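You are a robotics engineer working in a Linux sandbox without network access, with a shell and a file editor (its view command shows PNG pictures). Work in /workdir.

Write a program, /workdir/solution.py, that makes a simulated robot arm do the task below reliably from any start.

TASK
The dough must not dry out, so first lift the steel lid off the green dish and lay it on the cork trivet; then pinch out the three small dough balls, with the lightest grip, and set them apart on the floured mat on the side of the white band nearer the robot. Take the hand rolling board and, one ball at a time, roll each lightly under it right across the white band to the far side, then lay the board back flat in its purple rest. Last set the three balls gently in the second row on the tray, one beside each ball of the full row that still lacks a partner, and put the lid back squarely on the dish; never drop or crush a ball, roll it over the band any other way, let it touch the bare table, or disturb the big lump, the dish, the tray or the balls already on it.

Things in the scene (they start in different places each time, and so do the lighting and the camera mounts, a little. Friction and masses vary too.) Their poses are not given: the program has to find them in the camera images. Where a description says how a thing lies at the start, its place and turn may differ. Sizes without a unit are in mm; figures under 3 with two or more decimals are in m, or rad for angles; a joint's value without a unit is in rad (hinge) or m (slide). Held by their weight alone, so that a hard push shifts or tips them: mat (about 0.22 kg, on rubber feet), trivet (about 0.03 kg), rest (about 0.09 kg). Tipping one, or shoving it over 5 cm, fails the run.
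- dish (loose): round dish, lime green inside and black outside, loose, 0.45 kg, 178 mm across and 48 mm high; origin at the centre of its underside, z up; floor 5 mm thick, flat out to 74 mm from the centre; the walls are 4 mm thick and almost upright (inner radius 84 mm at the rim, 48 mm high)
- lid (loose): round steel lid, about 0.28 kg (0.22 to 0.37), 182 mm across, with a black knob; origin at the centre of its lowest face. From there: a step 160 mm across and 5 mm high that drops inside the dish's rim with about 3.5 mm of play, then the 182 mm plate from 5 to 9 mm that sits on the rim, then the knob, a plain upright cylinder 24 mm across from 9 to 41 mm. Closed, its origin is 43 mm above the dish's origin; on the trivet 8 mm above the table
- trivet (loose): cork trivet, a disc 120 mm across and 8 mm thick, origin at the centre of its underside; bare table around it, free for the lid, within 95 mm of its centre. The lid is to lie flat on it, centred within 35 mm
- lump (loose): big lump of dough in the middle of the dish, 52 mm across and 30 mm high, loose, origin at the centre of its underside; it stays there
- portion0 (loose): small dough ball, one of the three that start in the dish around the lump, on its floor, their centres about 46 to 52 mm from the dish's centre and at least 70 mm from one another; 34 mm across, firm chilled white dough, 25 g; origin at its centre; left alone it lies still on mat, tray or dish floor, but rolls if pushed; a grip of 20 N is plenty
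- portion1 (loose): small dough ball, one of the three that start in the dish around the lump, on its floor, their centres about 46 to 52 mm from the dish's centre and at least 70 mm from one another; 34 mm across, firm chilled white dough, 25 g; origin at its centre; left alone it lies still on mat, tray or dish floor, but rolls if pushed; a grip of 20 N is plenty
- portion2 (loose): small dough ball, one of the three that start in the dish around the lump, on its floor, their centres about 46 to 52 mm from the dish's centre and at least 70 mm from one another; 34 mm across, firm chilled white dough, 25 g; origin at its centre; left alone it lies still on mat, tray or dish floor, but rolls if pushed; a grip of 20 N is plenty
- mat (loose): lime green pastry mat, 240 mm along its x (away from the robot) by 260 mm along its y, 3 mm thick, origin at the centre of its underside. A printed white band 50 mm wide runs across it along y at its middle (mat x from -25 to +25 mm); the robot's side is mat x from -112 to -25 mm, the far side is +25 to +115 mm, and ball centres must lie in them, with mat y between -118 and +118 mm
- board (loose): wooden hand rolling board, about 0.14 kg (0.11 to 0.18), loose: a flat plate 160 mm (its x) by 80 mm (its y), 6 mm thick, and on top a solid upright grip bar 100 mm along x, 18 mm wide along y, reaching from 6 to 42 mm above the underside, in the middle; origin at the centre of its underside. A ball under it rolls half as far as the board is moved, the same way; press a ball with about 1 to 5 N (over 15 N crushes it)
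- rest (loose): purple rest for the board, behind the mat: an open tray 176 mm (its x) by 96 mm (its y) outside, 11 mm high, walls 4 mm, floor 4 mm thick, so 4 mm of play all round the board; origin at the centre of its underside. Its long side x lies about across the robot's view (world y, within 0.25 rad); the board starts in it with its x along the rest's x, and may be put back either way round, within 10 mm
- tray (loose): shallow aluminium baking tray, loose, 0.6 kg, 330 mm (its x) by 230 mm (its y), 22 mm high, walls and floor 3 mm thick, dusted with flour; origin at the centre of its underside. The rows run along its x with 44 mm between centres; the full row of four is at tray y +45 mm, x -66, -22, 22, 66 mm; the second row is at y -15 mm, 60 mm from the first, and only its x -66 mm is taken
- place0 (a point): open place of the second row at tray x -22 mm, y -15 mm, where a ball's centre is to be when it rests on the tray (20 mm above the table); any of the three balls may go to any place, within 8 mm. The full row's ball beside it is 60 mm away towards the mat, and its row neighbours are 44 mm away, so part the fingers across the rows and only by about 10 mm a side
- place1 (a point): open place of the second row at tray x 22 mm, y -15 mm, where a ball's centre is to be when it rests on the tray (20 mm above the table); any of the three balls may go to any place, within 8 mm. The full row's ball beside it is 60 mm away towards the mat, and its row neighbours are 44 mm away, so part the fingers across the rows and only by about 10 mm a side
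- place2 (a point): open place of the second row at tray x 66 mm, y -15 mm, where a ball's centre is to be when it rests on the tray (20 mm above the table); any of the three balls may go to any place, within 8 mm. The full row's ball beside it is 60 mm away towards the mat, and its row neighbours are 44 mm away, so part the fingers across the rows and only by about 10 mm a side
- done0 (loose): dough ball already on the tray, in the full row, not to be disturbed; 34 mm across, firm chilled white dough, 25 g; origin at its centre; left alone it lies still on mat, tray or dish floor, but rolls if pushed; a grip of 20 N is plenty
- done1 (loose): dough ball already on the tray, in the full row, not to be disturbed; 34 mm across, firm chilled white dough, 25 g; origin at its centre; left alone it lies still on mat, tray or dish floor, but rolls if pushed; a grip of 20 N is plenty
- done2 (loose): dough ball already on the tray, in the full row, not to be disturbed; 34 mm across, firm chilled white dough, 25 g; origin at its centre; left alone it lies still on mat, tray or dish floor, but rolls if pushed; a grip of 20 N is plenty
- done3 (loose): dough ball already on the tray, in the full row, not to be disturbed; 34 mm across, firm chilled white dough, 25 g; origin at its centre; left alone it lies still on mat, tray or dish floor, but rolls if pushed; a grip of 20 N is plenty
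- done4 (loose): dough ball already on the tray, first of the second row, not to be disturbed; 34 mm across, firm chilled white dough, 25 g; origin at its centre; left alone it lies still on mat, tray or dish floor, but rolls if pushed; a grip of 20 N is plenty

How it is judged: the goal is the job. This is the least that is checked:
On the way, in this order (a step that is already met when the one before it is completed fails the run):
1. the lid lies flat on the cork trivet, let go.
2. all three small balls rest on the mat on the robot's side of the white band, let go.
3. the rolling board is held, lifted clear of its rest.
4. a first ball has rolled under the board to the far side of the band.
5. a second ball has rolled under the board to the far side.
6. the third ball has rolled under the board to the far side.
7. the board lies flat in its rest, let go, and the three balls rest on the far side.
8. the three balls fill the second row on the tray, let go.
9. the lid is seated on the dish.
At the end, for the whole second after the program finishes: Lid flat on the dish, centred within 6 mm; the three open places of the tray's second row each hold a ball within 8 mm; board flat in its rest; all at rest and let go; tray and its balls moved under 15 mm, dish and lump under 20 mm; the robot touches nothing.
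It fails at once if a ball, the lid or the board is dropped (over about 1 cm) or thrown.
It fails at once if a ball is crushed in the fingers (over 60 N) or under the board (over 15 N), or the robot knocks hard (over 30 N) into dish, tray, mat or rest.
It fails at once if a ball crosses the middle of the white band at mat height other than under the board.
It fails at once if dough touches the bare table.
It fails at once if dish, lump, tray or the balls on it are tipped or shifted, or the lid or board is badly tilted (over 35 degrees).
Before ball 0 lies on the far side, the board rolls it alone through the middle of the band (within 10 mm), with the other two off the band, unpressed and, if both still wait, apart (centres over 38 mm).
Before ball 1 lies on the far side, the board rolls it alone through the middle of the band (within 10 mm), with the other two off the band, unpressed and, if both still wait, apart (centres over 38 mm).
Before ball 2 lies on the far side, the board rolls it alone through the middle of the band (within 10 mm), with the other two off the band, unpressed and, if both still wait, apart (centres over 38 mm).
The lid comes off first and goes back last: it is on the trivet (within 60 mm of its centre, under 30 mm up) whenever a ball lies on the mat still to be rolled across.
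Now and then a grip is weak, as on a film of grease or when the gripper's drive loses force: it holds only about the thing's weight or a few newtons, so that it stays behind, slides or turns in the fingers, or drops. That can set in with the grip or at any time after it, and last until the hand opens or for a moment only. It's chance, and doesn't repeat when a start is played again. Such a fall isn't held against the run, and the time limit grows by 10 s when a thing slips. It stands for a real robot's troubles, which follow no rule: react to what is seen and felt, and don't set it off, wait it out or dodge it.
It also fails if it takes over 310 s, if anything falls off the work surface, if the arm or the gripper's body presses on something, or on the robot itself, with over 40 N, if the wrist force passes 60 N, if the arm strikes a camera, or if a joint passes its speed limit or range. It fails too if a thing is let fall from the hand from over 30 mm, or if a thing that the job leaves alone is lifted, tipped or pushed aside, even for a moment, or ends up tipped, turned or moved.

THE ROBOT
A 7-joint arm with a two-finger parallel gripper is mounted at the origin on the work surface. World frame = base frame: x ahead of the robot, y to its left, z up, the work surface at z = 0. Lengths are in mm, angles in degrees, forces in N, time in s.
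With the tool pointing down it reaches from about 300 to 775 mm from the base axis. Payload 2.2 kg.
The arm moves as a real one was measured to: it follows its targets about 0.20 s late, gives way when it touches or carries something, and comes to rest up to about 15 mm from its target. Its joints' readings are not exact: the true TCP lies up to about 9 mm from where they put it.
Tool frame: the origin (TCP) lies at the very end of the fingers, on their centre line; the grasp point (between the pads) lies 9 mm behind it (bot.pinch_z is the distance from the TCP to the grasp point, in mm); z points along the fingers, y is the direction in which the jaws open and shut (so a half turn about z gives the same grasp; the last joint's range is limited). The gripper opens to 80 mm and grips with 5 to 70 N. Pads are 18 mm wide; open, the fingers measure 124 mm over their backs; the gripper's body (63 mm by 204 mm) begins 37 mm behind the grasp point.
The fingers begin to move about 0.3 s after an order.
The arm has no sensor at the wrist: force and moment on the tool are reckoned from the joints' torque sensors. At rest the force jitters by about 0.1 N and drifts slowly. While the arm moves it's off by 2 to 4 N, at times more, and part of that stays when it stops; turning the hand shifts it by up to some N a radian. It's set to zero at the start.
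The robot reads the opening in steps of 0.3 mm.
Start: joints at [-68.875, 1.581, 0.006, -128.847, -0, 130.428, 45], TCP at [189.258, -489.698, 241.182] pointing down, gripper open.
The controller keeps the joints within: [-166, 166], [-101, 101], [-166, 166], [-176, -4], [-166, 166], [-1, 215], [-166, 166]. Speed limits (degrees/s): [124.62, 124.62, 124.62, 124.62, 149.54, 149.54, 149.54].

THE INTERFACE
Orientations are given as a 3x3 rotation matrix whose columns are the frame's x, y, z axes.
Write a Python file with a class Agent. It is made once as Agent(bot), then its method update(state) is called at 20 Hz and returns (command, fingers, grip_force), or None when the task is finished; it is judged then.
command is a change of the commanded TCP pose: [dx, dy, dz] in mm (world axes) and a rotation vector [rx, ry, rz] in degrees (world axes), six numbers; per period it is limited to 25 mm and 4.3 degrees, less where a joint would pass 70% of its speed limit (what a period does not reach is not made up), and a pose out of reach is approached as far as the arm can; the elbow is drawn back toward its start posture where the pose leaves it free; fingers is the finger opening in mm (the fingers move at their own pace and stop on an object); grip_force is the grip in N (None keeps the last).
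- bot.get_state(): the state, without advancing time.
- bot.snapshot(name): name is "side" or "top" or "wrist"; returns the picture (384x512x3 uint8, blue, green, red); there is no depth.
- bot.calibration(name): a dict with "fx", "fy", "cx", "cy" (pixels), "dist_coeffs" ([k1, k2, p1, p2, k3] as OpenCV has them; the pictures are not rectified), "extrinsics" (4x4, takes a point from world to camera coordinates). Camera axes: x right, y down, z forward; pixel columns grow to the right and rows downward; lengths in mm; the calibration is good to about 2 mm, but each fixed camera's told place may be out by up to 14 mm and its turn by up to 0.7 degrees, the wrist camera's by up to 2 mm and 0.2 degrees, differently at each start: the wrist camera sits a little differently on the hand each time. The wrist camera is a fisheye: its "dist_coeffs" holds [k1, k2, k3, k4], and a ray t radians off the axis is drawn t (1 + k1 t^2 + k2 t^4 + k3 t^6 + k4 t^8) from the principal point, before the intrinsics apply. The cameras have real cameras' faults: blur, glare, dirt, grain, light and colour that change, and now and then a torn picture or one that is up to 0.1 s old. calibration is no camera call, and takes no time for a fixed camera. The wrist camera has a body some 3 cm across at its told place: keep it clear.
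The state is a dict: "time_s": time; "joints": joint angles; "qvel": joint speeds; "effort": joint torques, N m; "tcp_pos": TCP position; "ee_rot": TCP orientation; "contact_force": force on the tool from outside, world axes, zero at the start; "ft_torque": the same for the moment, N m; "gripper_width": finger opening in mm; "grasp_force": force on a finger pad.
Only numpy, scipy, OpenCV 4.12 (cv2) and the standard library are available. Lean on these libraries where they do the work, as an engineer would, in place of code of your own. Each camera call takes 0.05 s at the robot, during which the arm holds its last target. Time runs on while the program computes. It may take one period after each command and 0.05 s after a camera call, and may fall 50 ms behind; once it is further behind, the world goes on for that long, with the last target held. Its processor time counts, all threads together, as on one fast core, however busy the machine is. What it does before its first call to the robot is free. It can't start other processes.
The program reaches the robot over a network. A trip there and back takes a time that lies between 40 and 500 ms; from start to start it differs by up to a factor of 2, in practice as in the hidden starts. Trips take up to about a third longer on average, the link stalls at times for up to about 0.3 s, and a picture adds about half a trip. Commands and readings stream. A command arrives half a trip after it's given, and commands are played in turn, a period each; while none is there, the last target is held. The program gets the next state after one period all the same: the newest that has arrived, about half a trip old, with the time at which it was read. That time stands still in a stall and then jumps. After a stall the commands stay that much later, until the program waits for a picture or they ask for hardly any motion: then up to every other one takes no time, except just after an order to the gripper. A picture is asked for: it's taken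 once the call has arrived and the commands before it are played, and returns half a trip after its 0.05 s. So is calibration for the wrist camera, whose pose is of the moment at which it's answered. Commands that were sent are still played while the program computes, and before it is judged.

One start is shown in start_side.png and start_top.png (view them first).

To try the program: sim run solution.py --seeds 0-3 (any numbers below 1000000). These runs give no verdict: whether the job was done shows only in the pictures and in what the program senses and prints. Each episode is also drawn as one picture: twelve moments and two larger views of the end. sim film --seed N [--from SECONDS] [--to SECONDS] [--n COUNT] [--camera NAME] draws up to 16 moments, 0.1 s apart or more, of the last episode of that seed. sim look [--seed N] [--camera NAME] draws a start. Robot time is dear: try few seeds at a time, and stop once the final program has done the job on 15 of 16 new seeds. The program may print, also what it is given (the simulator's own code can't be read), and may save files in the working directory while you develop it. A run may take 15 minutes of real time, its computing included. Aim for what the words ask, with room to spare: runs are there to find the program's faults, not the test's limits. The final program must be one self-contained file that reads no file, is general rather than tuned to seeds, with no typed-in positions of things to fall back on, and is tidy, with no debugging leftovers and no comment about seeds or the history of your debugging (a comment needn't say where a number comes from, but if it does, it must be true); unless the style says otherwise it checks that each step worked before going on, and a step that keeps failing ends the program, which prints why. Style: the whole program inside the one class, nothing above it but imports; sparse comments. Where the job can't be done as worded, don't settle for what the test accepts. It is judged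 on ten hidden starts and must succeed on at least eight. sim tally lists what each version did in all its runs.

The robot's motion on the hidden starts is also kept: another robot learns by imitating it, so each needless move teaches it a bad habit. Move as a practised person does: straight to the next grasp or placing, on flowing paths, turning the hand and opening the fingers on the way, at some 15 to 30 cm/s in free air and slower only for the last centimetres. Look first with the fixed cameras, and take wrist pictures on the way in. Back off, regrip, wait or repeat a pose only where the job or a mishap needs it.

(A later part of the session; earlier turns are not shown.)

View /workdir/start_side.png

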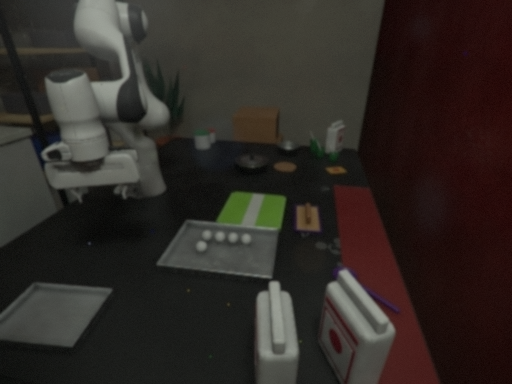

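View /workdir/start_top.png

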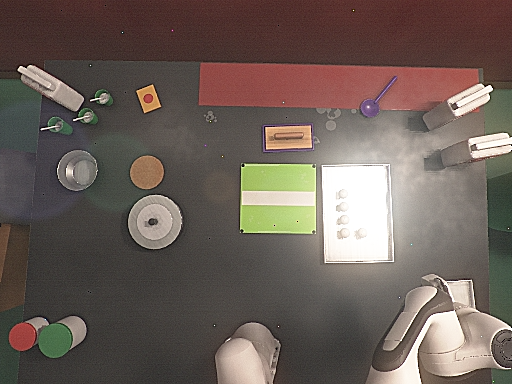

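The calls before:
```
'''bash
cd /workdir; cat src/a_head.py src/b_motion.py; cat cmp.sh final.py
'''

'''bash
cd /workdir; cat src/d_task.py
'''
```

```text
import cv2
import numpy as np
from scipy.optimize import least_squares
from scipy.spatial.transform import Rotation


class Agent:
    """Lid off, three dough balls to the mat, rolled across the band, onto the tray, lid on.

    A pose is (x, y, z, yaw, pitch, roll) in mm and degrees. The hand's pose is that of the TCP
    with z up, so that it is level when the fingers point down.
    """

    class Slip(Exception):
        pass

    class Stop(Exception):
        pass

    PERIOD = 0.05
    TRIES = 4
    DOWN = np.diag([1.0, -1.0, -1.0])

    # Visible outline, its height above the origin, and the grid cell to search with.
    SHAPES = {"mat": ((240, 260), 3, 4), "tray": ((338, 238), 22, 4), "rest": ((176, 96), 11, 3),
              "board": ((160, 80), 6, 2.5), "trivet": ((120,), 8, 4), "lid": ((182,), 9, 3),
              "dish": ((177,), 48, 2.5)}
    # How far each part of the pose of a thing between the fingers may be off.
    HELD_DOUBT = {"lid": (4, 4, 4, 0, 3, 1.5), "board": (4, 2, 4, 1, 3, 0)}
    # Mat y of the rolling lanes; mat x where a roll starts and ends.
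    LANES, NEAR, FAR = (-72, 0, 72), -48, 56
    PRESS = 3.0
    WORKSPACE = (520, 0, 0)
    PLACES = ((-22, -15, 20), (22, -15, 20), (66, -15, 20))
    DONE = ((-66, 45, 20), (-22, 45, 20), (22, 45, 20), (66, 45, 20), (-66, -15, 20))
    # Height of the TCP above the origin of the thing it grips.
    LID_HOLD, BOARD_HOLD, BALL_HOLD = 17, 14, -8
    # That height, the width and force of the grip, and the weight.
    GRIPS = {"lid": (LID_HOLD, 24, 40, 2.8), "board": (BOARD_HOLD, 18, 60, 1.4)}

    # Arm links (a, d in m, alpha), and a model of the arm's springs, dampers and friction in SI units.
    LINKS = ((0, .333, 0), (0, 0, -90), (0, .316, 90), (.0825, 0, 90), (-.0825, .384, -90),
             (0, 0, 90), (.088, 0, 90))
    FLANGE_TO_TCP = 0.1122
    TOOL_SPRING = np.diag([360.0] * 3 + [14.5] * 3)
    TOOL_DAMPER = np.diag([38.0] * 3 + [2.2] * 3)
    JOINT_SPRING = np.diag([44.0, 27, 100, 22, 24, 30, 7])
    JOINT_DAMPER = np.diag([7.7, 7.1, 16, 5.8, 3.2, 3.6, 1.1])
    JOINT_FRICTION = np.array([.45, .8, .7, .7, .45, .65, .3])
    MASS, LAG = 3.0, 0.11
    # Range of the hand's yaw about its bearing from the base.
    TWIST = (-105, 190)

    def __init__(self, bot):
        self.bot = bot
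        self.program = self.run()

    def update(self, state):
        self.state = state
        try:
            return next(self.program, None)
        except self.Stop as reason:
            print("stopped:", reason)
            return None

    # ---- poses

    @staticmethod
    def frame(pose):
        t = np.eye(4)
        t[:3, :3] = Rotation.from_euler("ZYX", pose[3:], degrees=True).as_matrix()
        t[:3, 3] = pose[:3]
        return t

    @staticmethod
    def pose(t):
        return np.r_[t[:3, 3], Rotation.from_matrix(t[:3, :3]).as_euler("ZYX", degrees=True)]

    def at(self, pose, points):
        t = self.frame(pose)
        return np.asarray(points, float) @ t[:3, :3].T + t[:3, 3]

    def moved(self, pose, by):
        """The pose that lies at by in the frame of pose, its yaw unwrapped."""
        by = np.r_[by, np.zeros(6 - len(by))]
        result = self.pose(self.frame(pose) @ self.frame(by))
        result[3] += 360 * round((pose[3] + by[3] - result[3]) / 360)
        return result

    def relative(self, pose, to):
        return self.pose(np.linalg.inv(self.frame(to)) @ self.frame(np.r_[pose, np.zeros(6 - len(pose))]))

    @staticmethod
    def level(point, rise=0.0, yaw=0.0):
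        return np.array([point[0], point[1], point[2] + rise, yaw, 0, 0], float)

    @staticmethod
    def raised(pose, rise):
        return pose + [0, 0, rise, 0, 0, 0]

    @staticmethod
    def gap(a, b):
        return np.hypot(a[0] - b[0], a[1] - b[1])

    def hand(self):
        t = np.eye(4)
        t[:3, :3] = self.state["ee_rot"] @ self.DOWN
        t[:3, 3] = self.state["tcp_pos"]
        return t

    def between(self, a, b):
        turn = Rotation.from_matrix(b[:3, :3] @ a[:3, :3].T).as_rotvec(degrees=True)
        return np.r_[b[:3, 3] - a[:3, 3], turn]

    def shifted(self, t, step):
        t = t.copy()
        t[:3, :3] = Rotation.from_rotvec(step[3:], degrees=True).as_matrix() @ t[:3, :3]
        t[:3, 3] += step[:3]
        return t

    @staticmethod
    def bearing(vector):
        return np.degrees(np.arctan2(vector[1], vector[0]))

    def reachable(self, yaw, where):
        return np.clip(yaw, *(self.bearing(where) + self.TWIST))

    def nearest_yaw(self, yaw, where, near):
        """Of the hand yaws that give the same grasp and can be reached, the one closest to near."""
        options = yaw + 180.0 * np.arange(-3, 4)
        options = options[self.reachable(options, where) == options]
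        return options[np.argmin(abs(options - near))]

    # ---- motion

    def start_motion(self):
        self.sent = self.hand()
        self.goal = self.pose(self.sent)
        self.ref = self.goal.copy()
        self.strokes = []
        self.aim = self.sent.copy()
        self.trim = np.zeros(6)
        self.trail = [np.r_[self.state["time_s"] - 1, self.ref, self.trim]]
        self.rubbing, self.last_step, self.push = np.zeros(7), np.zeros(6), np.zeros(3)
        self.forces = [0.0]
        self.load = self.lifted = 0.0
        self.touching = False
        self.width, self.grip = 80.0, 20.0
        self.held_width = None

    def jacobians(self):
        t, axes, origins = np.eye(4), [], []
        for (a, d, alpha), angle in zip(self.LINKS, self.state["joints"]):
            link = np.eye(4)
            link[:3, :3] = Rotation.from_euler("XZ", [alpha, angle], degrees=True).as_matrix()
            link[:3, 3] = link[:3, 2] * d + [a, 0, 0]
            t = t @ link
            axes.append(t[:3, 2])
            origins.append(t[:3, 3])
        axes, tcp = np.array(axes), self.state["tcp_pos"] / 1000
        return [np.vstack([np.cross(axes, p - np.array(origins)).T, axes.T])
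                for p in (tcp, tcp - self.FLANGE_TO_TCP * axes[-1])]

    def velocity(self):
        return 1000 * self.jacobians()[0][:3] @ np.radians(self.state["qvel"])

    def lead(self, step):
        """How far the target must lead the soft arm to beat friction, drag and the load."""
        units = np.repeat([1000, 180 / np.pi], 3)
        tcp, flange = self.jacobians()
        spring = flange.T @ self.TOOL_SPRING @ flange + self.JOINT_SPRING
        damper = flange.T @ self.TOOL_DAMPER @ flange + self.JOINT_DAMPER
        turn = np.linalg.pinv(tcp) @ (step / units)
        self.rubbing = np.clip(self.rubbing + turn / 0.003, -1, 1)
        self.lifted += np.clip(self.load - self.lifted, -0.6, 0.6)
        self.push += 0.6 * ((step - self.last_step)[:3] / 1000 / self.PERIOD ** 2 - self.push)
        self.last_step = step
        torque = ((damper - self.LAG * spring) @ turn / self.PERIOD + flange[:3].T @ self.push * self.MASS
                  + self.JOINT_FRICTION * self.rubbing + tcp[2] * self.lifted)
        return tcp @ np.linalg.solve(spring, torque) * units

    def correct(self):
        """Integrate the distance from the stretch of path where the arm should be by now."""
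        now, trail = self.state["time_s"], np.array(self.trail)
        if now <= trail[-1, 0]:
            return
        times = now - np.linspace(0.25, 0.5, 40)
        past = np.array([np.interp(times, trail[:, 0], c) for c in trail.T[1:]]).T
        path, under_way = past[:, :6], self.trim - past[:, 6:].mean(0)
        misses = path - self.pose(self.hand())
        misses[:, 3] = (misses[:, 3] + 180) % 360 - 180
        error = self.between(self.hand(), self.frame(path[np.argmin((misses ** 2).sum(1))])) - under_way
        pace = np.linalg.norm(path[0, :4] - path[-1, :4]) / 0.25
        gain = np.full(6, 0.15 / (1 + (pace / 90) ** 2))
        if self.touching:
            gain *= [0.3, 0.3, 0, 0, 0, 0]
        limit = np.repeat([5, 1.5], 3)
        error -= np.clip(error, -0.06 * limit, 0.06 * limit)
        self.trim = np.clip(self.trim + gain * np.clip(error, -limit, limit), -5 * limit, 5 * limit)

    def tick(self):
        self.correct()
        self.ref = self.goal.copy()
        for stroke in self.strokes:
            stroke["age"] += 1
            self.ref -= stroke["step"] * (1 - self.eased(stroke["age"] / stroke["ticks"], stroke["ramp"]))
        self.strokes = [s for s in self.strokes if s["age"] < s["ticks"]]
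        now = max(self.state["time_s"], self.trail[-1][0] + 1e-4)
        self.trail = self.trail[-24:] + [np.r_[now, self.ref, self.trim]]
        aim = self.shifted(self.frame(self.ref), self.trim)
        step = self.between(self.sent, self.shifted(aim, self.lead(self.between(self.aim, aim))))
        step /= max(1, np.linalg.norm(step[:3]) / 24, np.linalg.norm(step[3:]) / 4.2)
        self.aim, self.sent = aim, self.shifted(self.sent, step)
        yield step.tolist(), self.width, self.grip
        self.forces = self.forces[-2:] + [self.state["contact_force"][2]]
        if self.held_width and self.state["gripper_width"] < self.held_width - 3:
            raise self.Slip

    @staticmethod
    def eased(u, ramp):
        """Share of the way done at share u of the time, with cosine-shaped speed ramps."""
        u = min(max(u, 0.0), 1.0)
        t = min(u, 1 - u)
        way = (t - ramp / np.pi * np.sin(np.pi * t / ramp)) / 2 if t < ramp else t - ramp / 2
        return way / (1 - ramp) if u < 0.5 else 1 - way / (1 - ramp)

    def duration(self, step, speed):
        """Ticks and ramp share for a stroke, within the speed, turning and acceleration limits."""
        swing = self.bearing(self.goal + step) - self.bearing(self.goal)
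        length = np.linalg.norm(step[:3])
        cruise = max(length / speed, np.linalg.norm(step[3:]) / 72, abs(step[3] - swing) / 80)
        ramp = np.clip(np.sqrt(length / 600), 0.2, 0.65)
        total = max(cruise, ramp) + ramp
        return int(np.ceil(total / self.PERIOD)), ramp / total

    def stroke(self, step, speed, delay=0):
        """Add a smooth stroke to those under way; returns the ticks until it ends."""
        step = np.r_[step, np.zeros(6 - len(step))]
        ticks, ramp = self.duration(step, speed)
        self.strokes.append({"step": step, "ticks": ticks, "ramp": ramp, "age": -delay})
        self.goal = self.goal + step
        return delay + ticks

    def halt(self):
        self.strokes = []
        self.goal = self.ref.copy()

    def wait(self, ticks):
        for _ in range(ticks):
            yield from self.tick()

    def finish(self, early=0):
        while any(s["ticks"] - s["age"] > early for s in self.strokes):
            yield from self.tick()

    def rise(self, height, clear):
        """Start upward; returns the ticks until clear of the height is gained."""
        ticks = self.stroke([0, 0, height], 200)
        ramp = self.strokes[-1]["ramp"]
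        return next(i for i in range(ticks + 1) if height * self.eased(i / ticks, ramp) >= clear - 1) - 2

    def travel(self, target, over=0.0, clear=0.0, speed=280, width=None):
        """Start one arc to the target: up by clear before moving across, passing at height over."""
        height = max(over, target[2], self.goal[2] + clear) - self.goal[2]
        delay = max(0, self.rise(height, clear)) if height > 0 else 0
        end = self.stroke((target - self.goal) * [1, 1, 0, 1, 1, 1], speed, delay)
        drop = np.array([0, 0, target[2] - self.goal[2], 0, 0, 0])
        self.stroke(drop, 150, max(delay, end - (9 if over or clear else self.duration(drop, 150)[0])))
        yield from self.wait(delay + 2)
        self.width = width or self.width

    def observe(self, measure, pictures=3):
        """On arriving, take wrist pictures until measure gives a result; returns view and result."""
        yield from self.finish()
        for _ in range(20):
            yield from self.tick()
            if np.linalg.norm(self.velocity()) < 14 and np.linalg.norm(self.state["tcp_pos"] - self.goal[:3]) < 10:
                break
        for left in reversed(range(pictures)):
            view = self.look()
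            if view["drift"] > 2.5:
                view = self.look()
            result = measure(view)
            if result is not None or not left:
                return view, result
            yield from self.wait(3)

    def descend(self, target):
        """Line up early and come down; returns the ticks that takes."""
        step = target - self.goal
        lining = self.stroke(step * [1, 1, 0, 1, 1, 1], 120)
        return self.stroke([0, 0, step[2]], 130, max(0, lining - 7))

    def touch_down(self, target, reach=6):
        """Lower the held thing until its support stops it; returns how far above target that was."""
        braking = self.descend(self.raised(target, min(12, self.goal[2] - target[2]))) - 6
        creep, forces = 0.0, []
        while self.goal[2] > target[2] - reach - 4 or self.strokes:
            braking -= 1
            if braking < 0:
                creep = min(creep + 0.25, np.interp(self.ref[2] - target[2], [3, 10], [0.7, 1.3]))
                self.goal[2] -= creep
            yield from self.tick()
            above = self.state["tcp_pos"][2] - target[2]
            forces.append(self.state["contact_force"][2])
            self.touching = above < 2
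            self.free_force = np.percentile(forces[-12:], 30)
            stalled = self.velocity()[2] > -5 and self.state["tcp_pos"][2] > self.ref[2] + 3
            if len(forces) > 8 and stalled and forces[-1] > self.free_force + (1.4 if above < 7 else 3.5):
                break
        self.halt()
        self.goal[2] = self.state["tcp_pos"][2] - 1
        self.touching = True
        return self.state["tcp_pos"][2] - target[2]

    def circle(self):
        """Slide the held thing round on the rim it has caught on; returns how far off it dropped in."""
        centre, shift = self.goal.copy(), np.zeros(6)
        self.load -= 3
        for i in range(70):
            self.goal[:2] = centre[:2] + min(9, 0.3 * i) * np.array([np.cos(0.17 * i), np.sin(0.17 * i)])
            yield from self.tick()
            if self.state["tcp_pos"][2] < centre[2] - 1.5:
                shift[:2] = self.state["tcp_pos"][:2] - centre[:2]
                break
        self.load += 3
        self.stroke(centre + shift - self.goal, 60)
        return shift

    # ---- fingers

    def grip_is_weak(self):
        return self.state["grasp_force"] < 0.75 * self.grip

    def pick_up(self, target, size, force, weight, height, clear, watch=None):
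        """Come down, grip and start to lift; a grip that fades at once is taken afresh."""
        self.stroke([0, 0, -10], 30, max(0, self.descend(self.raised(target, 10)) - 7))
        opening, free = self.width, self.forces[-1]
        for late in range(200):
            if not self.strokes and (self.gap(self.state["tcp_pos"], target) < 3.5 or late > 50):
                break
            yield from self.tick()
            if self.forces[-1] > free + 10:
                raise self.Slip
        for _ in range(self.TRIES):
            yield from self.close(size, force, watch)
            self.load, self.gripped_at = weight, self.pose(self.hand())
            for _ in range(self.rise(height, clear)):
                yield from self.tick()
                if self.grip_is_weak():
                    break
            else:
                return
            print("weak grip, taking it afresh")
            self.halt()
            yield from self.touch_down(target, reach=0)
            yield from self.release(min(opening, size + 12))
            self.goal[2] = target[2]
        raise self.Stop("the grip keeps fading")

    def close(self, size, force, watch):
        widths = []
        self.width, self.grip = 0.0, force
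        for i in range(40):
            yield from self.tick()
            if watch and i == 5:
                watch(self.look())
            widths.append(self.state["gripper_width"])
            self.touching = widths[-1] < size + 4
            gripping = self.state["grasp_force"] > 0.2 * force and np.ptp(widths[-3:]) < 0.6
            if widths[-1] < size - 4 or (widths[-1] < size + 1.5 and gripping):
                break
        self.touching = False
        if not size - 4 < widths[-1] < size + 1.5:
            raise self.Slip
        self.held_width = widths[-1]

    def release(self, width):
        self.held_width, self.load, self.width = None, 0.0, width
        for _ in range(30):
            yield from self.tick()
            if self.state["gripper_width"] > width - 7:
                break
        self.touching = False

cat "$@" | sed 's/peaks (forces.*limit)://; s/printed://; s/ of it while the program computed//' | awk '/^seed.*ran|^seed.*fail/{printf "\n\n"} {sub(/^ +/,"");printf "%s | ", $0}'; echo
import re
s=open('core.py').read()
s=s.replace('''
    def note(self, *a):
        pass
''','')
s=''.join(l for l in s.splitlines(True) if '# DBG' not in l and 'self.note(' not in l).replace('_t = yield from','yield from')
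open('solution.py','w').write(s.rstrip()+'\n')
```

```text
    # ---- the scene

    def scan(self, view, kinds):
        """Find the kinds of thing anywhere within reach; returns those that were not clear."""
        unclear = []
        for kind in kinds:
            around, span = self.level(self.WORKSPACE, 43 * (kind == "lid")), (240, 560)
            if kind == "rest":
                around, span = self.moved(self.mat, [240, 0, 0]), (70, 160)
            yaws = {"mat": range(-12, 13, 3), "rest": range(72, 109, 3), "tray": range(-90, 90, 6)}
            taken = [(self.mat, 170), (self.rest, 100), (self.tray, 170)] if kind not in yaws else []
            pose, score = self.find(view, kind, around, span, yaws.get(kind, [0]), taken)
            if kind in ("mat", "tray"):
                pose = self.fit(view, kind, pose, [5, 5, 0, 4, 0, 0], (4, 2))[0]
            setattr(self, kind, pose)
            if score < (0.6 if view["fisheye"] else 0.7):
                unclear.append(kind)
        return unclear

    def survey(self):
        self.wrist = self.camera("wrist")
        self.wrist["extrinsics"] = self.wrist["extrinsics"] @ self.hand()
        top = self.fixed_view("top")
        unclear = self.scan(top, ("mat", "rest", "tray", "trivet", "lid"))
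        if "tray" not in unclear:
            self.orient_tray(top, self.tray)
        if unclear:
            yield from self.travel(self.level(self.WORKSPACE + np.array([-100, 0, 230])))
            _, found = yield from self.observe(lambda view: None if self.scan(view, unclear) else True)
            if not found:
                raise self.Stop(f"could not find the {' and the '.join(unclear)}")
        print(self.mat, self.rest, self.trivet, self.tray, self.lid, self.row_votes, unclear)  # DBG

    def orient_tray(self, view, tray):
        """Turn the tray's pose by half if, over all views so far, the finished balls lie the other way."""
        self.row_votes += 0 if tray is None else self.row_evidence(view, tray)
        if self.row_votes < 0:
            self.tray, self.row_votes = self.moved(self.tray, [0, 0, 0, 180]), -self.row_votes

    def approach(self, target, width):
        """Bring the empty hand to the target, first up and out from whatever it is down beside."""
        yield from self.travel(target, clear=32 * (self.goal[2] < self.mat[2] + 68), width=width)

    def keep_at(self, what, done, attempt, moves=1):
        """Repeat attempt until done() holds, with a few tries to spare for mishaps."""
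        for _ in range(moves + self.TRIES):
            if done():
                return
            try:
                yield from attempt()
            except self.Slip:
                print("lost the grip while trying to", what)
                yield from self.note_loss()
        if not done():
            raise self.Stop(f"could not {what}")

    def note_loss(self):
        """Stop, open the hand, and remember about where the thing was lost."""
        where = self.pose(self.hand())
        if self.handling in ("lid", "board"):
            pose = getattr(self, self.handling)
            setattr(self, self.handling, np.r_[where[:2], pose[2], self.goal[3], 0, 0])
        else:
            # Spots where the fingers closed on nothing.
            self.ruled_out = self.ruled_out + [where] if self.held_width is None else []
            self.balls[self.handling][:2] = where[:2]
        self.astray.add(self.handling)
        self.halt()
        self.goal[2] = max(self.goal[2], where[2])
        yield from self.release(50)

    def look_down_on(self, spot, measure, pictures=3):
        """Raise the wrist camera over a spot, for a wide view."""
        yaw = self.reachable(self.goal[3], spot)
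        target = self.moved(self.level(spot, self.mat[2] + 150 - spot[2], yaw), [-25, 0, 0])
        target[:2] *= min(1, 720 / np.linalg.norm(target[:2]))
        yield from self.approach(target, 50)
        return (yield from self.observe(measure, pictures))

    def sight(self, kind, yaw, width):
        """Hover over the lid or the board and measure it, searching first if it has strayed."""
        guess = self.level(getattr(self, kind), 0, yaw)
        if kind not in self.astray:
            yield from self.approach(self.raised(guess, 72), width)
            view, found = yield from self.observe(lambda v: self.locate(v, kind, guess, 36, 6 * (kind == "board")))
            if found is not None:
                return view, found
        _, pose = yield from self.look_down_on(guess, lambda v: self.locate_askew(v, kind, guess, 130))
        if pose is None:
            raise self.Stop(f"could not find the {kind}")
        if kind == "board":
            pose = self.moved(pose, [0, 0, 0, self.nearest_yaw(pose[3], pose, yaw) - pose[3]])
        yield from self.approach(self.moved(pose, [0, 0, 76]), width)
        view, closer = yield from self.observe(lambda v: self.locate_askew(v, kind, pose, 20))
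        self.astray.discard(kind)
        return view, pose if closer is None else closer

    def lies_at(self, pose, place, within, height=4):
        return self.gap(pose, place) < within and abs(pose[2] - place[2]) < height and not pose[4:].any()

    def take(self, kind, height, clear):
        """Pick up the lid or the board.

        The first time, its seat is measured from the grip: setting it back just so cancels the
        errors of camera and arm.
        """
        pose, (rise, size, force, weight) = getattr(self, kind), self.GRIPS[kind]

        def note_seat(view):
            seat, share = self.fit(view, kind, pose, self.HELD_DOUBT[kind])
            self.note(view, kind, pose, pose, 0, seat, share)
            self.seats.setdefault(kind, seat if share > 0.5 else pose)
            print("seat seen", self.relative(seat, pose), round(share, 2))  # DBG

        self.handling = kind
        yield from self.pick_up(self.moved(pose, [0, 0, rise]), size, force, weight, height, clear,
                                None if kind in self.seats else note_seat)
        self.hold = self.relative(self.gripped_at, pose) * [0, 0, 1, 0, 0, 0]

    def check_hold(self, kind, loose=False):
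        view, hold = yield from self.observe(lambda v: self.measure_hold(v, kind, loose))
        print("hold", hold)  # DBG
        self.hold = self.hold if hold is None else hold
        return view

    def seat(self, kind):
        """Lower the lid or the board into its seat; returns whether it went in."""
        def target():
            return self.moved(self.seats[kind], self.hold)

        def is_in():
            return self.state["tcp_pos"][2] < target()[2] + 2.8

        _t = yield from self.touch_down(target())
        print("seat", round(_t, 1))  # DBG
        if not is_in():
            # It may only have slid down in the fingers.
            yield from self.check_hold(kind)
        if not is_in():
            print(f"the {kind} caught on the rim")
            shift = yield from self.circle()
            self.seats[kind] = self.seats[kind] + shift
            self.lid_home += shift * (kind == "lid")
            yield from self.touch_down(target())
        return is_in()

    # ---- the lid

    def take_lid(self):
        below_rim = self.lid_home[2] - self.lid[2]
        yield from self.take("lid", max(28, below_rim + 22), max(28, below_rim + 14))

    def lid_spot(self):
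        """The lid barely fits the room round the trivet: keep it off the dish, and towards the open mat side."""
        away = self.level(self.trivet, 0, self.bearing(self.trivet - self.dish))
        outward = np.clip(189 - self.gap(self.trivet, self.dish), 0, 8)
        return self.at(away, [outward, 20 * np.sign(self.relative(self.mat, away)[1]), 8])

    def open_dish(self):
        yaw = self.bearing(self.lid) - 20
        view, lid = yield from self.sight("lid", yaw, 50)
        if self.dish is None:
            # The top camera's error at the lid holds roughly for the rest of the scene.
            shift = self.level(lid - self.lid)
            self.mat, self.rest, self.tray, self.trivet = (
                pose + shift for pose in (self.mat, self.rest, self.tray, self.trivet))
            self.board = self.raised(self.rest, 4)
            trivet = self.locate(view, "trivet", self.trivet, 30, height=1)
            self.trivet = self.trivet if trivet is None else trivet
            self.dish, self.lid_home = self.level(lid, -43), lid.copy()
        self.lid = lid
        spot = self.level(self.lid_spot(), 0, yaw)
        if not self.lies_at(lid, spot, 10):
            yield from self.take_lid()
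            yield from self.travel(self.raised(spot, self.LID_HOLD + 58))
            yield from self.finish(3)
            _t = yield from self.touch_down(self.raised(spot, self.LID_HOLD))
            print("touch", round(_t, 1))  # DBG
            yield from self.release(46)
            self.lid = spot
        yield from self.approach(self.level(self.dish, 95, yaw), 52)
        view, balls = yield from self.observe(self.look_into_dish, 8)
        lid = self.locate(view, "lid", spot, 30)
        if lid is not None and self.gap(lid, self.trivet) > 28:
            self.lid = lid
        elif balls is None:
            raise self.Stop("could not find three balls in the dish")
        else:
            self.balls = balls

    def look_into_dish(self, view):
        dish = self.locate(view, "dish", self.dish, 16, height=2)
        self.dish = self.dish if dish is None else dish
        balls = []
        for _ in range(3):
            taken = [(self.dish, 38)] + [(ball, 32) for ball in balls]
            balls.append(self.locate_ball(view, self.level(self.dish, 22), 66, taken))
            if balls[-1] is None:
                return None
        return balls

    def close_dish(self):
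        """Look at the lid, and unless it lies as it did at the start, put it on the dish."""
        _, self.lid = yield from self.sight("lid", self.lid_home[3], 50)
        print("lid", self.lid - self.lid_home)  # DBG
        self.closed = self.lies_at(self.lid, self.lid_home, 6, 1.7)
        if self.closed:
            return
        yield from self.take_lid()
        seat = self.seats["lid"]
        yield from self.travel(self.level(seat, self.LID_HOLD + 22, seat[3]), speed=240)
        yield from self.check_hold("lid")
        yield from self.seat("lid")
        yield from self.release(50)
        self.lid = self.level(self.goal, self.lid_home[2] - self.goal[2], self.lid_home[3])

    # ---- the balls

    def on_mat(self, i):
        return self.relative(self.balls[i][:3], self.mat)[:2]

    def lane_room(self, i, lane):
        """How far to the side of a lane the other balls on the mat lie, up to ample."""
        others = (self.on_mat(j) for j in range(3) if j != i)
        return min([58] + [abs(y - lane) for x, y in others if abs(x) < 125 and abs(y) < 135])

    def can_roll(self, i):
        x, y = self.on_mat(i)
        in_lane = min(abs(y - lane) for lane in self.LANES) < 14
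        return (i not in self.astray and -66 < x < (33 if i in self.rolled else -34)
                and in_lane and self.lane_room(i, y) > 50)

    def is_across(self, i):
        x, y = self.on_mat(i)
        return i in self.rolled and i not in self.astray and 33 <= x < 108 and abs(y) < 112

    def all_across(self):
        return all(map(self.is_across, range(3)))

    def resting(self, ball):
        """The ball at the height of whatever lies under it."""
        def over(pose, length, width):
            return (abs(self.relative(ball[:3], pose)[:2]) < [length / 2, width / 2]).all()

        supports = ((self.gap(ball, self.dish) < 84, self.dish[2] + 5),
                    (self.gap(ball, self.lid) < 88, self.lid[2] + 11),
                    (over(self.rest, 170, 90), self.mat[2] + 10),
                    (over(self.tray, 330, 230), self.tray[2] + 3),
                    (over(self.mat, 240, 260), self.mat[2] + 3),
                    (True, self.mat[2]))
        return self.level([*ball[:2], 17 + next(height for under, height in supports if under)])

    def taken(self, i):
        """Spots (point, radius) where ball i cannot be."""
        others = [(ball, 28) for j, ball in enumerate(self.balls) if j != i and j not in self.astray]
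        return others + [(p, 28) for p in self.at(self.tray, self.DONE)] + [(self.dish, 36)]

    def check_balls(self, view, which):
        """Follow balls that have moved, and mark those that are gone."""
        for i in set(which) - self.astray:
            ball = self.locate_ball(view, self.balls[i], 22, self.taken(i), 0.6)
            if ball is None and self.shows_green(view, self.balls[i]):
                ball = self.locate_ball(view, self.balls[i], 110, self.taken(i), 0.6)
                if ball is None:
                    self.astray.add(i)
            # The farther from the hand, the rougher the measurement.
            if ball is not None and self.gap(ball, self.balls[i]) > 0.08 * self.gap(ball, self.goal):
                self.balls[i] = ball

    def find_strays(self):
        for i in sorted(self.astray & {0, 1, 2}):
            spot = self.level(self.balls[i], self.mat[2] + 20 - self.balls[i][2])
            barred = [(p, 12) for p in self.ruled_out[1:]] + [(self.lid, 30)]
            sightings = []

            def at_rest(view):
                if "tray" not in self.measured and self.gap(spot, self.tray) < 400:
                    tray = self.locate(view, "tray", self.tray, 36, 3)
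                    self.tray = self.tray if tray is None else tray
                sightings.append(self.locate_ball(view, spot, 260, barred + self.taken(i), 0.5))
                last = sightings[-2:]
                still = len(last) == 2 and all(p is not None for p in last) and self.gap(*last) < 3
                return last[1] if still else None

            view, ball = yield from self.look_down_on(spot, at_rest, 8)
            if ball is None:
                ball = self.locate_ball(self.fixed_view("top"), self.level(self.WORKSPACE, 20), 400,
                                        barred + self.taken(i), 0.5)
            if ball is None or not 300 < np.linalg.norm(ball[:2]) < 775:
                raise self.Stop("could not find a fallen ball within reach")
            self.balls[i] = self.resting(ball)
            self.astray.discard(i)
            self.check_balls(view, {0, 1, 2} - {i})

    def ball_grip(self, i, wanted_yaw):
        """The hand pose and opening for ball i that leave the fingers room to close, turning little."""
        ball = self.balls[i]
        walls = ((self.dish, self.round_edge(86, 0, 0, (0, 0), 120)), (self.tray, self.square_edge(327, 227, 0, 60)),
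                 (self.rest, self.square_edge(172, 92, 0, 30)))
        discs = np.array([(*p[:2], radius - 11) for p, radius in self.taken(i)]
                         + [(*p[:2], 3) for pose, edge in walls for p in self.at(pose, edge[:, 0])])
        options = []
        for yaw in wanted_yaw + np.arange(-90, 90, 5):
            c, s = np.cos(np.radians(yaw)), np.sin(np.radians(yaw))
            x, y = ((discs[:, :2] - ball[:2]) @ [[c, -s], [s, c]]).T
            yaw = self.nearest_yaw(yaw, ball, wanted_yaw)
            for width, shift in ((52, 0), (44, 0), (44, 4), (44, -4)):
                outside = np.maximum([abs(x - shift) - 10, np.maximum(15 - abs(y), abs(y) - width / 2 - 20)], 0)
                room = (np.hypot(*outside) - discs[:, 2]).min()
                cost = -min(room, 7) + 0.02 * abs(yaw - wanted_yaw) + 0.5 * (52 - width + abs(shift))
                options.append((cost, yaw, shift, width))
        _, yaw, shift, width = min(options)
        return self.moved(self.level(ball, self.BALL_HOLD, yaw), [shift, 0, 0]), width

    def sight_ball(self, i, yaw):
        """Hover over ball i and measure it; if glare hides it, its last known place stands."""
        target, width = self.ball_grip(i, yaw)
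        yield from self.approach(self.raised(target, 60), width)
        if self.just_seen:
            self.just_seen = False
            yield from self.finish(4)
            return None
        view, ball = yield from self.observe(lambda v: self.locate_ball(v, self.balls[i], 22, self.taken(i)), 2)
        if ball is not None:
            self.balls[i] = ball
        elif self.shows_green(view, self.balls[i]):
            self.astray.add(i)
        return view

    def take_ball(self, i, exact=False):
        def note_offset(view):
            ball = self.locate_ball(view, self.balls[i], 8)
            if ball is not None:
                self.ball_ahead = self.relative(ball, self.pose(view["hand"]))[0]

        target, self.width = self.ball_grip(i, self.goal[3])
        self.handling, self.ball_ahead = i, self.relative(self.balls[i], target)[0]
        height, clear = (62, 50) if self.gap(target, self.dish) < 84 else (58, 36)
        yield from self.pick_up(target, 34, 5, 0.25, height, clear, note_offset if exact else None)
        self.ruled_out = []

    def set_down(self, i, spot, yaw):
        # The fingers centre what they grip, so the sideways part of a measured hold is the camera's error.
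        target = self.moved(self.level(spot, self.BALL_HOLD, yaw), [-self.ball_ahead, self.hold[1], 0])
        _t = yield from self.touch_down(target, reach=3)
        print("touch", round(_t, 1))  # DBG
        yield from self.release(44)
        self.balls[i] = self.level(spot)

    def not_laid_out(self):
        return [i for i in range(3) if not self.can_roll(i) and not self.is_across(i)]

    def ball_to_mat(self):
        yield from self.find_strays()
        if not self.not_laid_out():
            return
        # Strays that block the lanes come first, then the ball that needs the least turn of the hand.
        i = min(self.not_laid_out(), key=lambda j: (
            -max(self.lane_room(j, lane) for lane in self.LANES), self.gap(self.balls[j], self.dish) < 84,
            abs(self.ball_grip(j, self.goal[3])[0][3] - self.goal[3])))
        yield from self.sight_ball(i, self.goal[3])
        if i in self.astray or i not in self.not_laid_out():
            return
        yield from self.take_ball(i)
        lane = max(self.LANES, key=lambda y: self.lane_room(i, y))
        yaw = self.goal[3] + np.clip(self.mat[3] - self.goal[3], -40, 40)
        yield from self.travel(self.level(self.at(self.mat, [self.NEAR, lane, 20]), 45, yaw), over=self.goal[2])
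        if "mat" not in self.measured:
            view, mat = yield from self.observe(lambda v: self.locate(v, "mat", self.mat, 36, 3), 8)
            if mat is None:
                raise self.Stop("could not see the mat")
            self.mat = mat
            self.measured.add("mat")
            self.orient_tray(view, self.locate(view, "tray", self.tray, 30, 3))
        yield from self.finish(6)
        yield from self.set_down(i, self.at(self.mat, [self.NEAR, lane, 20]), yaw)
        self.rolled.discard(i)

    def placed(self):
        """Which ball fills which place of the second row."""
        return {i: n for i in set(range(3)) - self.astray for n, place in enumerate(self.at(self.tray, self.PLACES))
                if self.gap(self.balls[i], place) < 6.5}

    def ball_to_tray(self):
        yield from self.find_strays()
        waiting = set(range(3)) - set(self.placed())
        if not waiting:
            return
        i = min(waiting, key=lambda j: self.gap(self.balls[j], self.tray))
        yaw = self.nearest_yaw(self.tray[3], self.tray, 0)
        # The tray is measured over the middle place; over the last one the whole row is in view.
        order = (1, 2, 0) if np.cos(np.radians(yaw - self.tray[3])) > 0 else (1, 0, 2)
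        place = next(self.PLACES[n] for n in order if n not in self.placed().values())
        view = yield from self.sight_ball(i, yaw)
        if not self.serving:
            self.check_balls(view, waiting - {i})
            if not self.all_across():
                yield from self.roll_all()
                return
        if i in self.astray or i in self.placed():
            return
        self.serving = True
        yield from self.take_ball(i, exact=True)
        yield from self.travel(self.level(self.at(self.tray, place), 45, yaw), over=self.goal[2])
        if "tray" not in self.measured:
            _, tray = yield from self.observe(lambda v: self.locate_tray(v, 36), 8)
            if tray is None:
                raise self.Stop("could not see the tray")
            self.tray = tray
            self.measured.add("tray")
        yield from self.finish(3)
        yield from self.set_down(i, self.at(self.tray, place), yaw)
        if len(waiting) == 1:
            yield from self.travel(self.raised(self.goal, 70))
            yield from self.observe(self.inspect_tray)

    def inspect_tray(self, view):
        """Measure the three balls on the tray; None if glare hides any, whose last place then stands."""
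        tray = self.locate_tray(view, 16)
        if tray is None:
            return None
        self.balls = [self.level(self.moved(tray, self.relative(ball, self.tray))) for ball in self.balls]
        self.tray, seen = tray, 0
        for i, spot in enumerate(self.balls):
            ball = self.locate_ball(view, spot, 18, self.taken(i), 0.5)
            if ball is not None:
                self.balls[i], seen = ball, seen + 1
            print("tray", None if ball is None else self.relative(ball, tray)[:2])  # DBG
        return seen == 3 or None

    # ---- the board

    def roll_all(self):
        yield from self.keep_at("roll the balls across the band",
                                lambda: self.board_home and self.all_across(), self.roll_balls)

    def roll_balls(self):
        if "board" not in self.astray:
            yield from self.keep_at("set the balls on the mat", lambda: not self.not_laid_out(), self.ball_to_mat, 3)
        yaw = self.nearest_yaw(self.board[3], self.board, self.goal[3])
        view, self.board = yield from self.sight("board", yaw, 44)
        self.follow_rest(view)
        self.board_home = self.all_across() and self.lies_at(self.board, self.raised(self.rest, 4), 4.5)
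        if self.board_home:
            return
        yield from self.take("board", max(32, self.mat[2] + 59 - self.board[2]), 30)
        firm = True
        for _ in range(3 + self.TRIES):
            if firm and self.next_to_roll() is not None:
                firm = yield from self.roll(self.next_to_roll())
        yield from self.return_board(not firm)

    def follow_rest(self, view):
        """Measure the rest; if a mishap has shoved it, the board's seat moves with it."""
        first = "board" not in self.seats
        if first:
            self.rest = self.level(self.board, -4, self.board[3])
        if self.gap(self.board, self.rest) < 90:
            rest = self.locate(view, "rest", self.rest, 6 if first else 20, height=0.3)
            if rest is not None:
                rest[2] = self.rest[2]
                if not first and self.gap(rest, self.rest) + abs(rest[3] - self.rest[3]) > 3:
                    self.seats["board"] = self.moved(rest, self.relative(self.seats["board"], self.rest))
                self.rest = rest

    def next_to_roll(self):
        waiting = [] if self.not_laid_out() else filter(self.can_roll, range(3))
        return min(waiting, key=lambda i: (i not in self.rolled, self.on_mat(i)[1]), default=None)

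    def carry_board(self, target, balls, over=0.0, loose=False):
        """Carry the board to the target, and there check its hold and the balls."""
        clear = 14 * (self.goal[2] < self.mat[2] + 48 + self.BOARD_HOLD)
        yield from self.travel(target, over=over, clear=clear, speed=260)
        view = yield from self.check_hold("board", loose)
        held = self.pose(view["hand"] @ np.linalg.inv(self.frame(self.hold)))
        self.blank(view, held, self.square_edge(162, 82, 6, 20)[:, 0])
        self.check_balls(view, balls)

    def roll(self, i):
        """Roll ball i to the far side; False if the board has to be gripped afresh."""
        x, y = self.on_mat(i)
        # The board moves twice as far as the ball, which passes under its middle half way.
        start = self.moved(self.mat, [x - (self.FAR - x) / 2, y, 37])
        yield from self.carry_board(self.raised(start, self.BOARD_HOLD + 22), {0, 1, 2} - {i})
        slid, _, height, _, pitch, _ = self.hold
        if self.grip_is_weak() or abs(pitch) > 7 or height > self.BOARD_HOLD + 10 or abs(slid) > 10:
            print("the board is loose in the fingers")
            return False
        if self.next_to_roll() != i:
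            return True
        target = self.moved(start, [0, 0, height, 0, pitch * (abs(pitch) > 3)])
        touched = yield from self.touch_down(target, reach=9)
        print("btouch", round(touched, 1))  # DBG
        if -9 < touched < 7 and (yield from self.press_along(i, self.FAR - x)):
            return True
        print("the board lost the ball")
        self.astray.add(i)
        return False

    def press_along(self, i, way):
        """Draw the board over ball i with a steady light press; False if the two give way."""
        self.rolled.add(i)
        (x, y), origin = self.on_mat(i), self.state["tcp_pos"]
        weight, press, idle, sound = self.load, self.PRESS, 0, True
        self.stroke(self.at(self.mat, [2 * way, 0, 0]) - self.mat[:3], 100, 2)
        while sound and idle < 6:
            felt = np.mean(self.forces) - self.free_force
            press = np.clip(press + 0.1 * (self.PRESS - felt), -3, 9)
            self.load = weight - press
            yield from self.tick()
            idle += not self.strokes
            sound = abs(self.state["tcp_pos"][2] - origin[2]) < 7 and felt < 9 and not self.grip_is_weak()
            self.balls[i] = self.level(self.at(self.mat, [x + self.gap(self.state["tcp_pos"], origin) / 2, y, 20]))
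        self.halt()
        self.load, self.touching = weight, False
        return sound

    def return_board(self, loose):
        # A board that has swung in the fingers needs more room.
        seat, lift = self.seats["board"], self.BOARD_HOLD + 30 * loose
        yield from self.carry_board(self.level(seat, lift + 40, seat[3]), self.rolled, self.mat[2] + lift + 59, loose)
        self.board_home = yield from self.seat("board")
        yield from self.release(42)
        self.board = self.level(seat, 0, seat[3])

    # ---- the job

    def run(self):
        self.start_motion()
        self.dish = self.handling = None
        self.seats = {}
        self.balls, self.ruled_out, self.row_votes = [], [], 0
        self.astray, self.measured, self.rolled = set(), set(), set()
        self.board_home = self.serving = self.closed = False
        self.just_seen = True
        yield from self.survey()
        yield from self.keep_at("lay the lid on the trivet", lambda: self.balls, self.open_dish)
        yield from self.roll_all()
        yield from self.keep_at("fill the second row", lambda: len(self.placed()) == 3, self.ball_to_tray, 3)
        yield from self.keep_at("put the lid back", lambda: self.closed, self.close_dish, 2)
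        places = self.at(self.tray, self.PLACES)
        worst = max(self.gap(self.balls[i], places[n]) for i, n in self.placed().items())
        print(f"done: balls within {worst:.1f} mm of their places, lid {self.gap(self.lid, self.lid_home):.1f} mm off")
```

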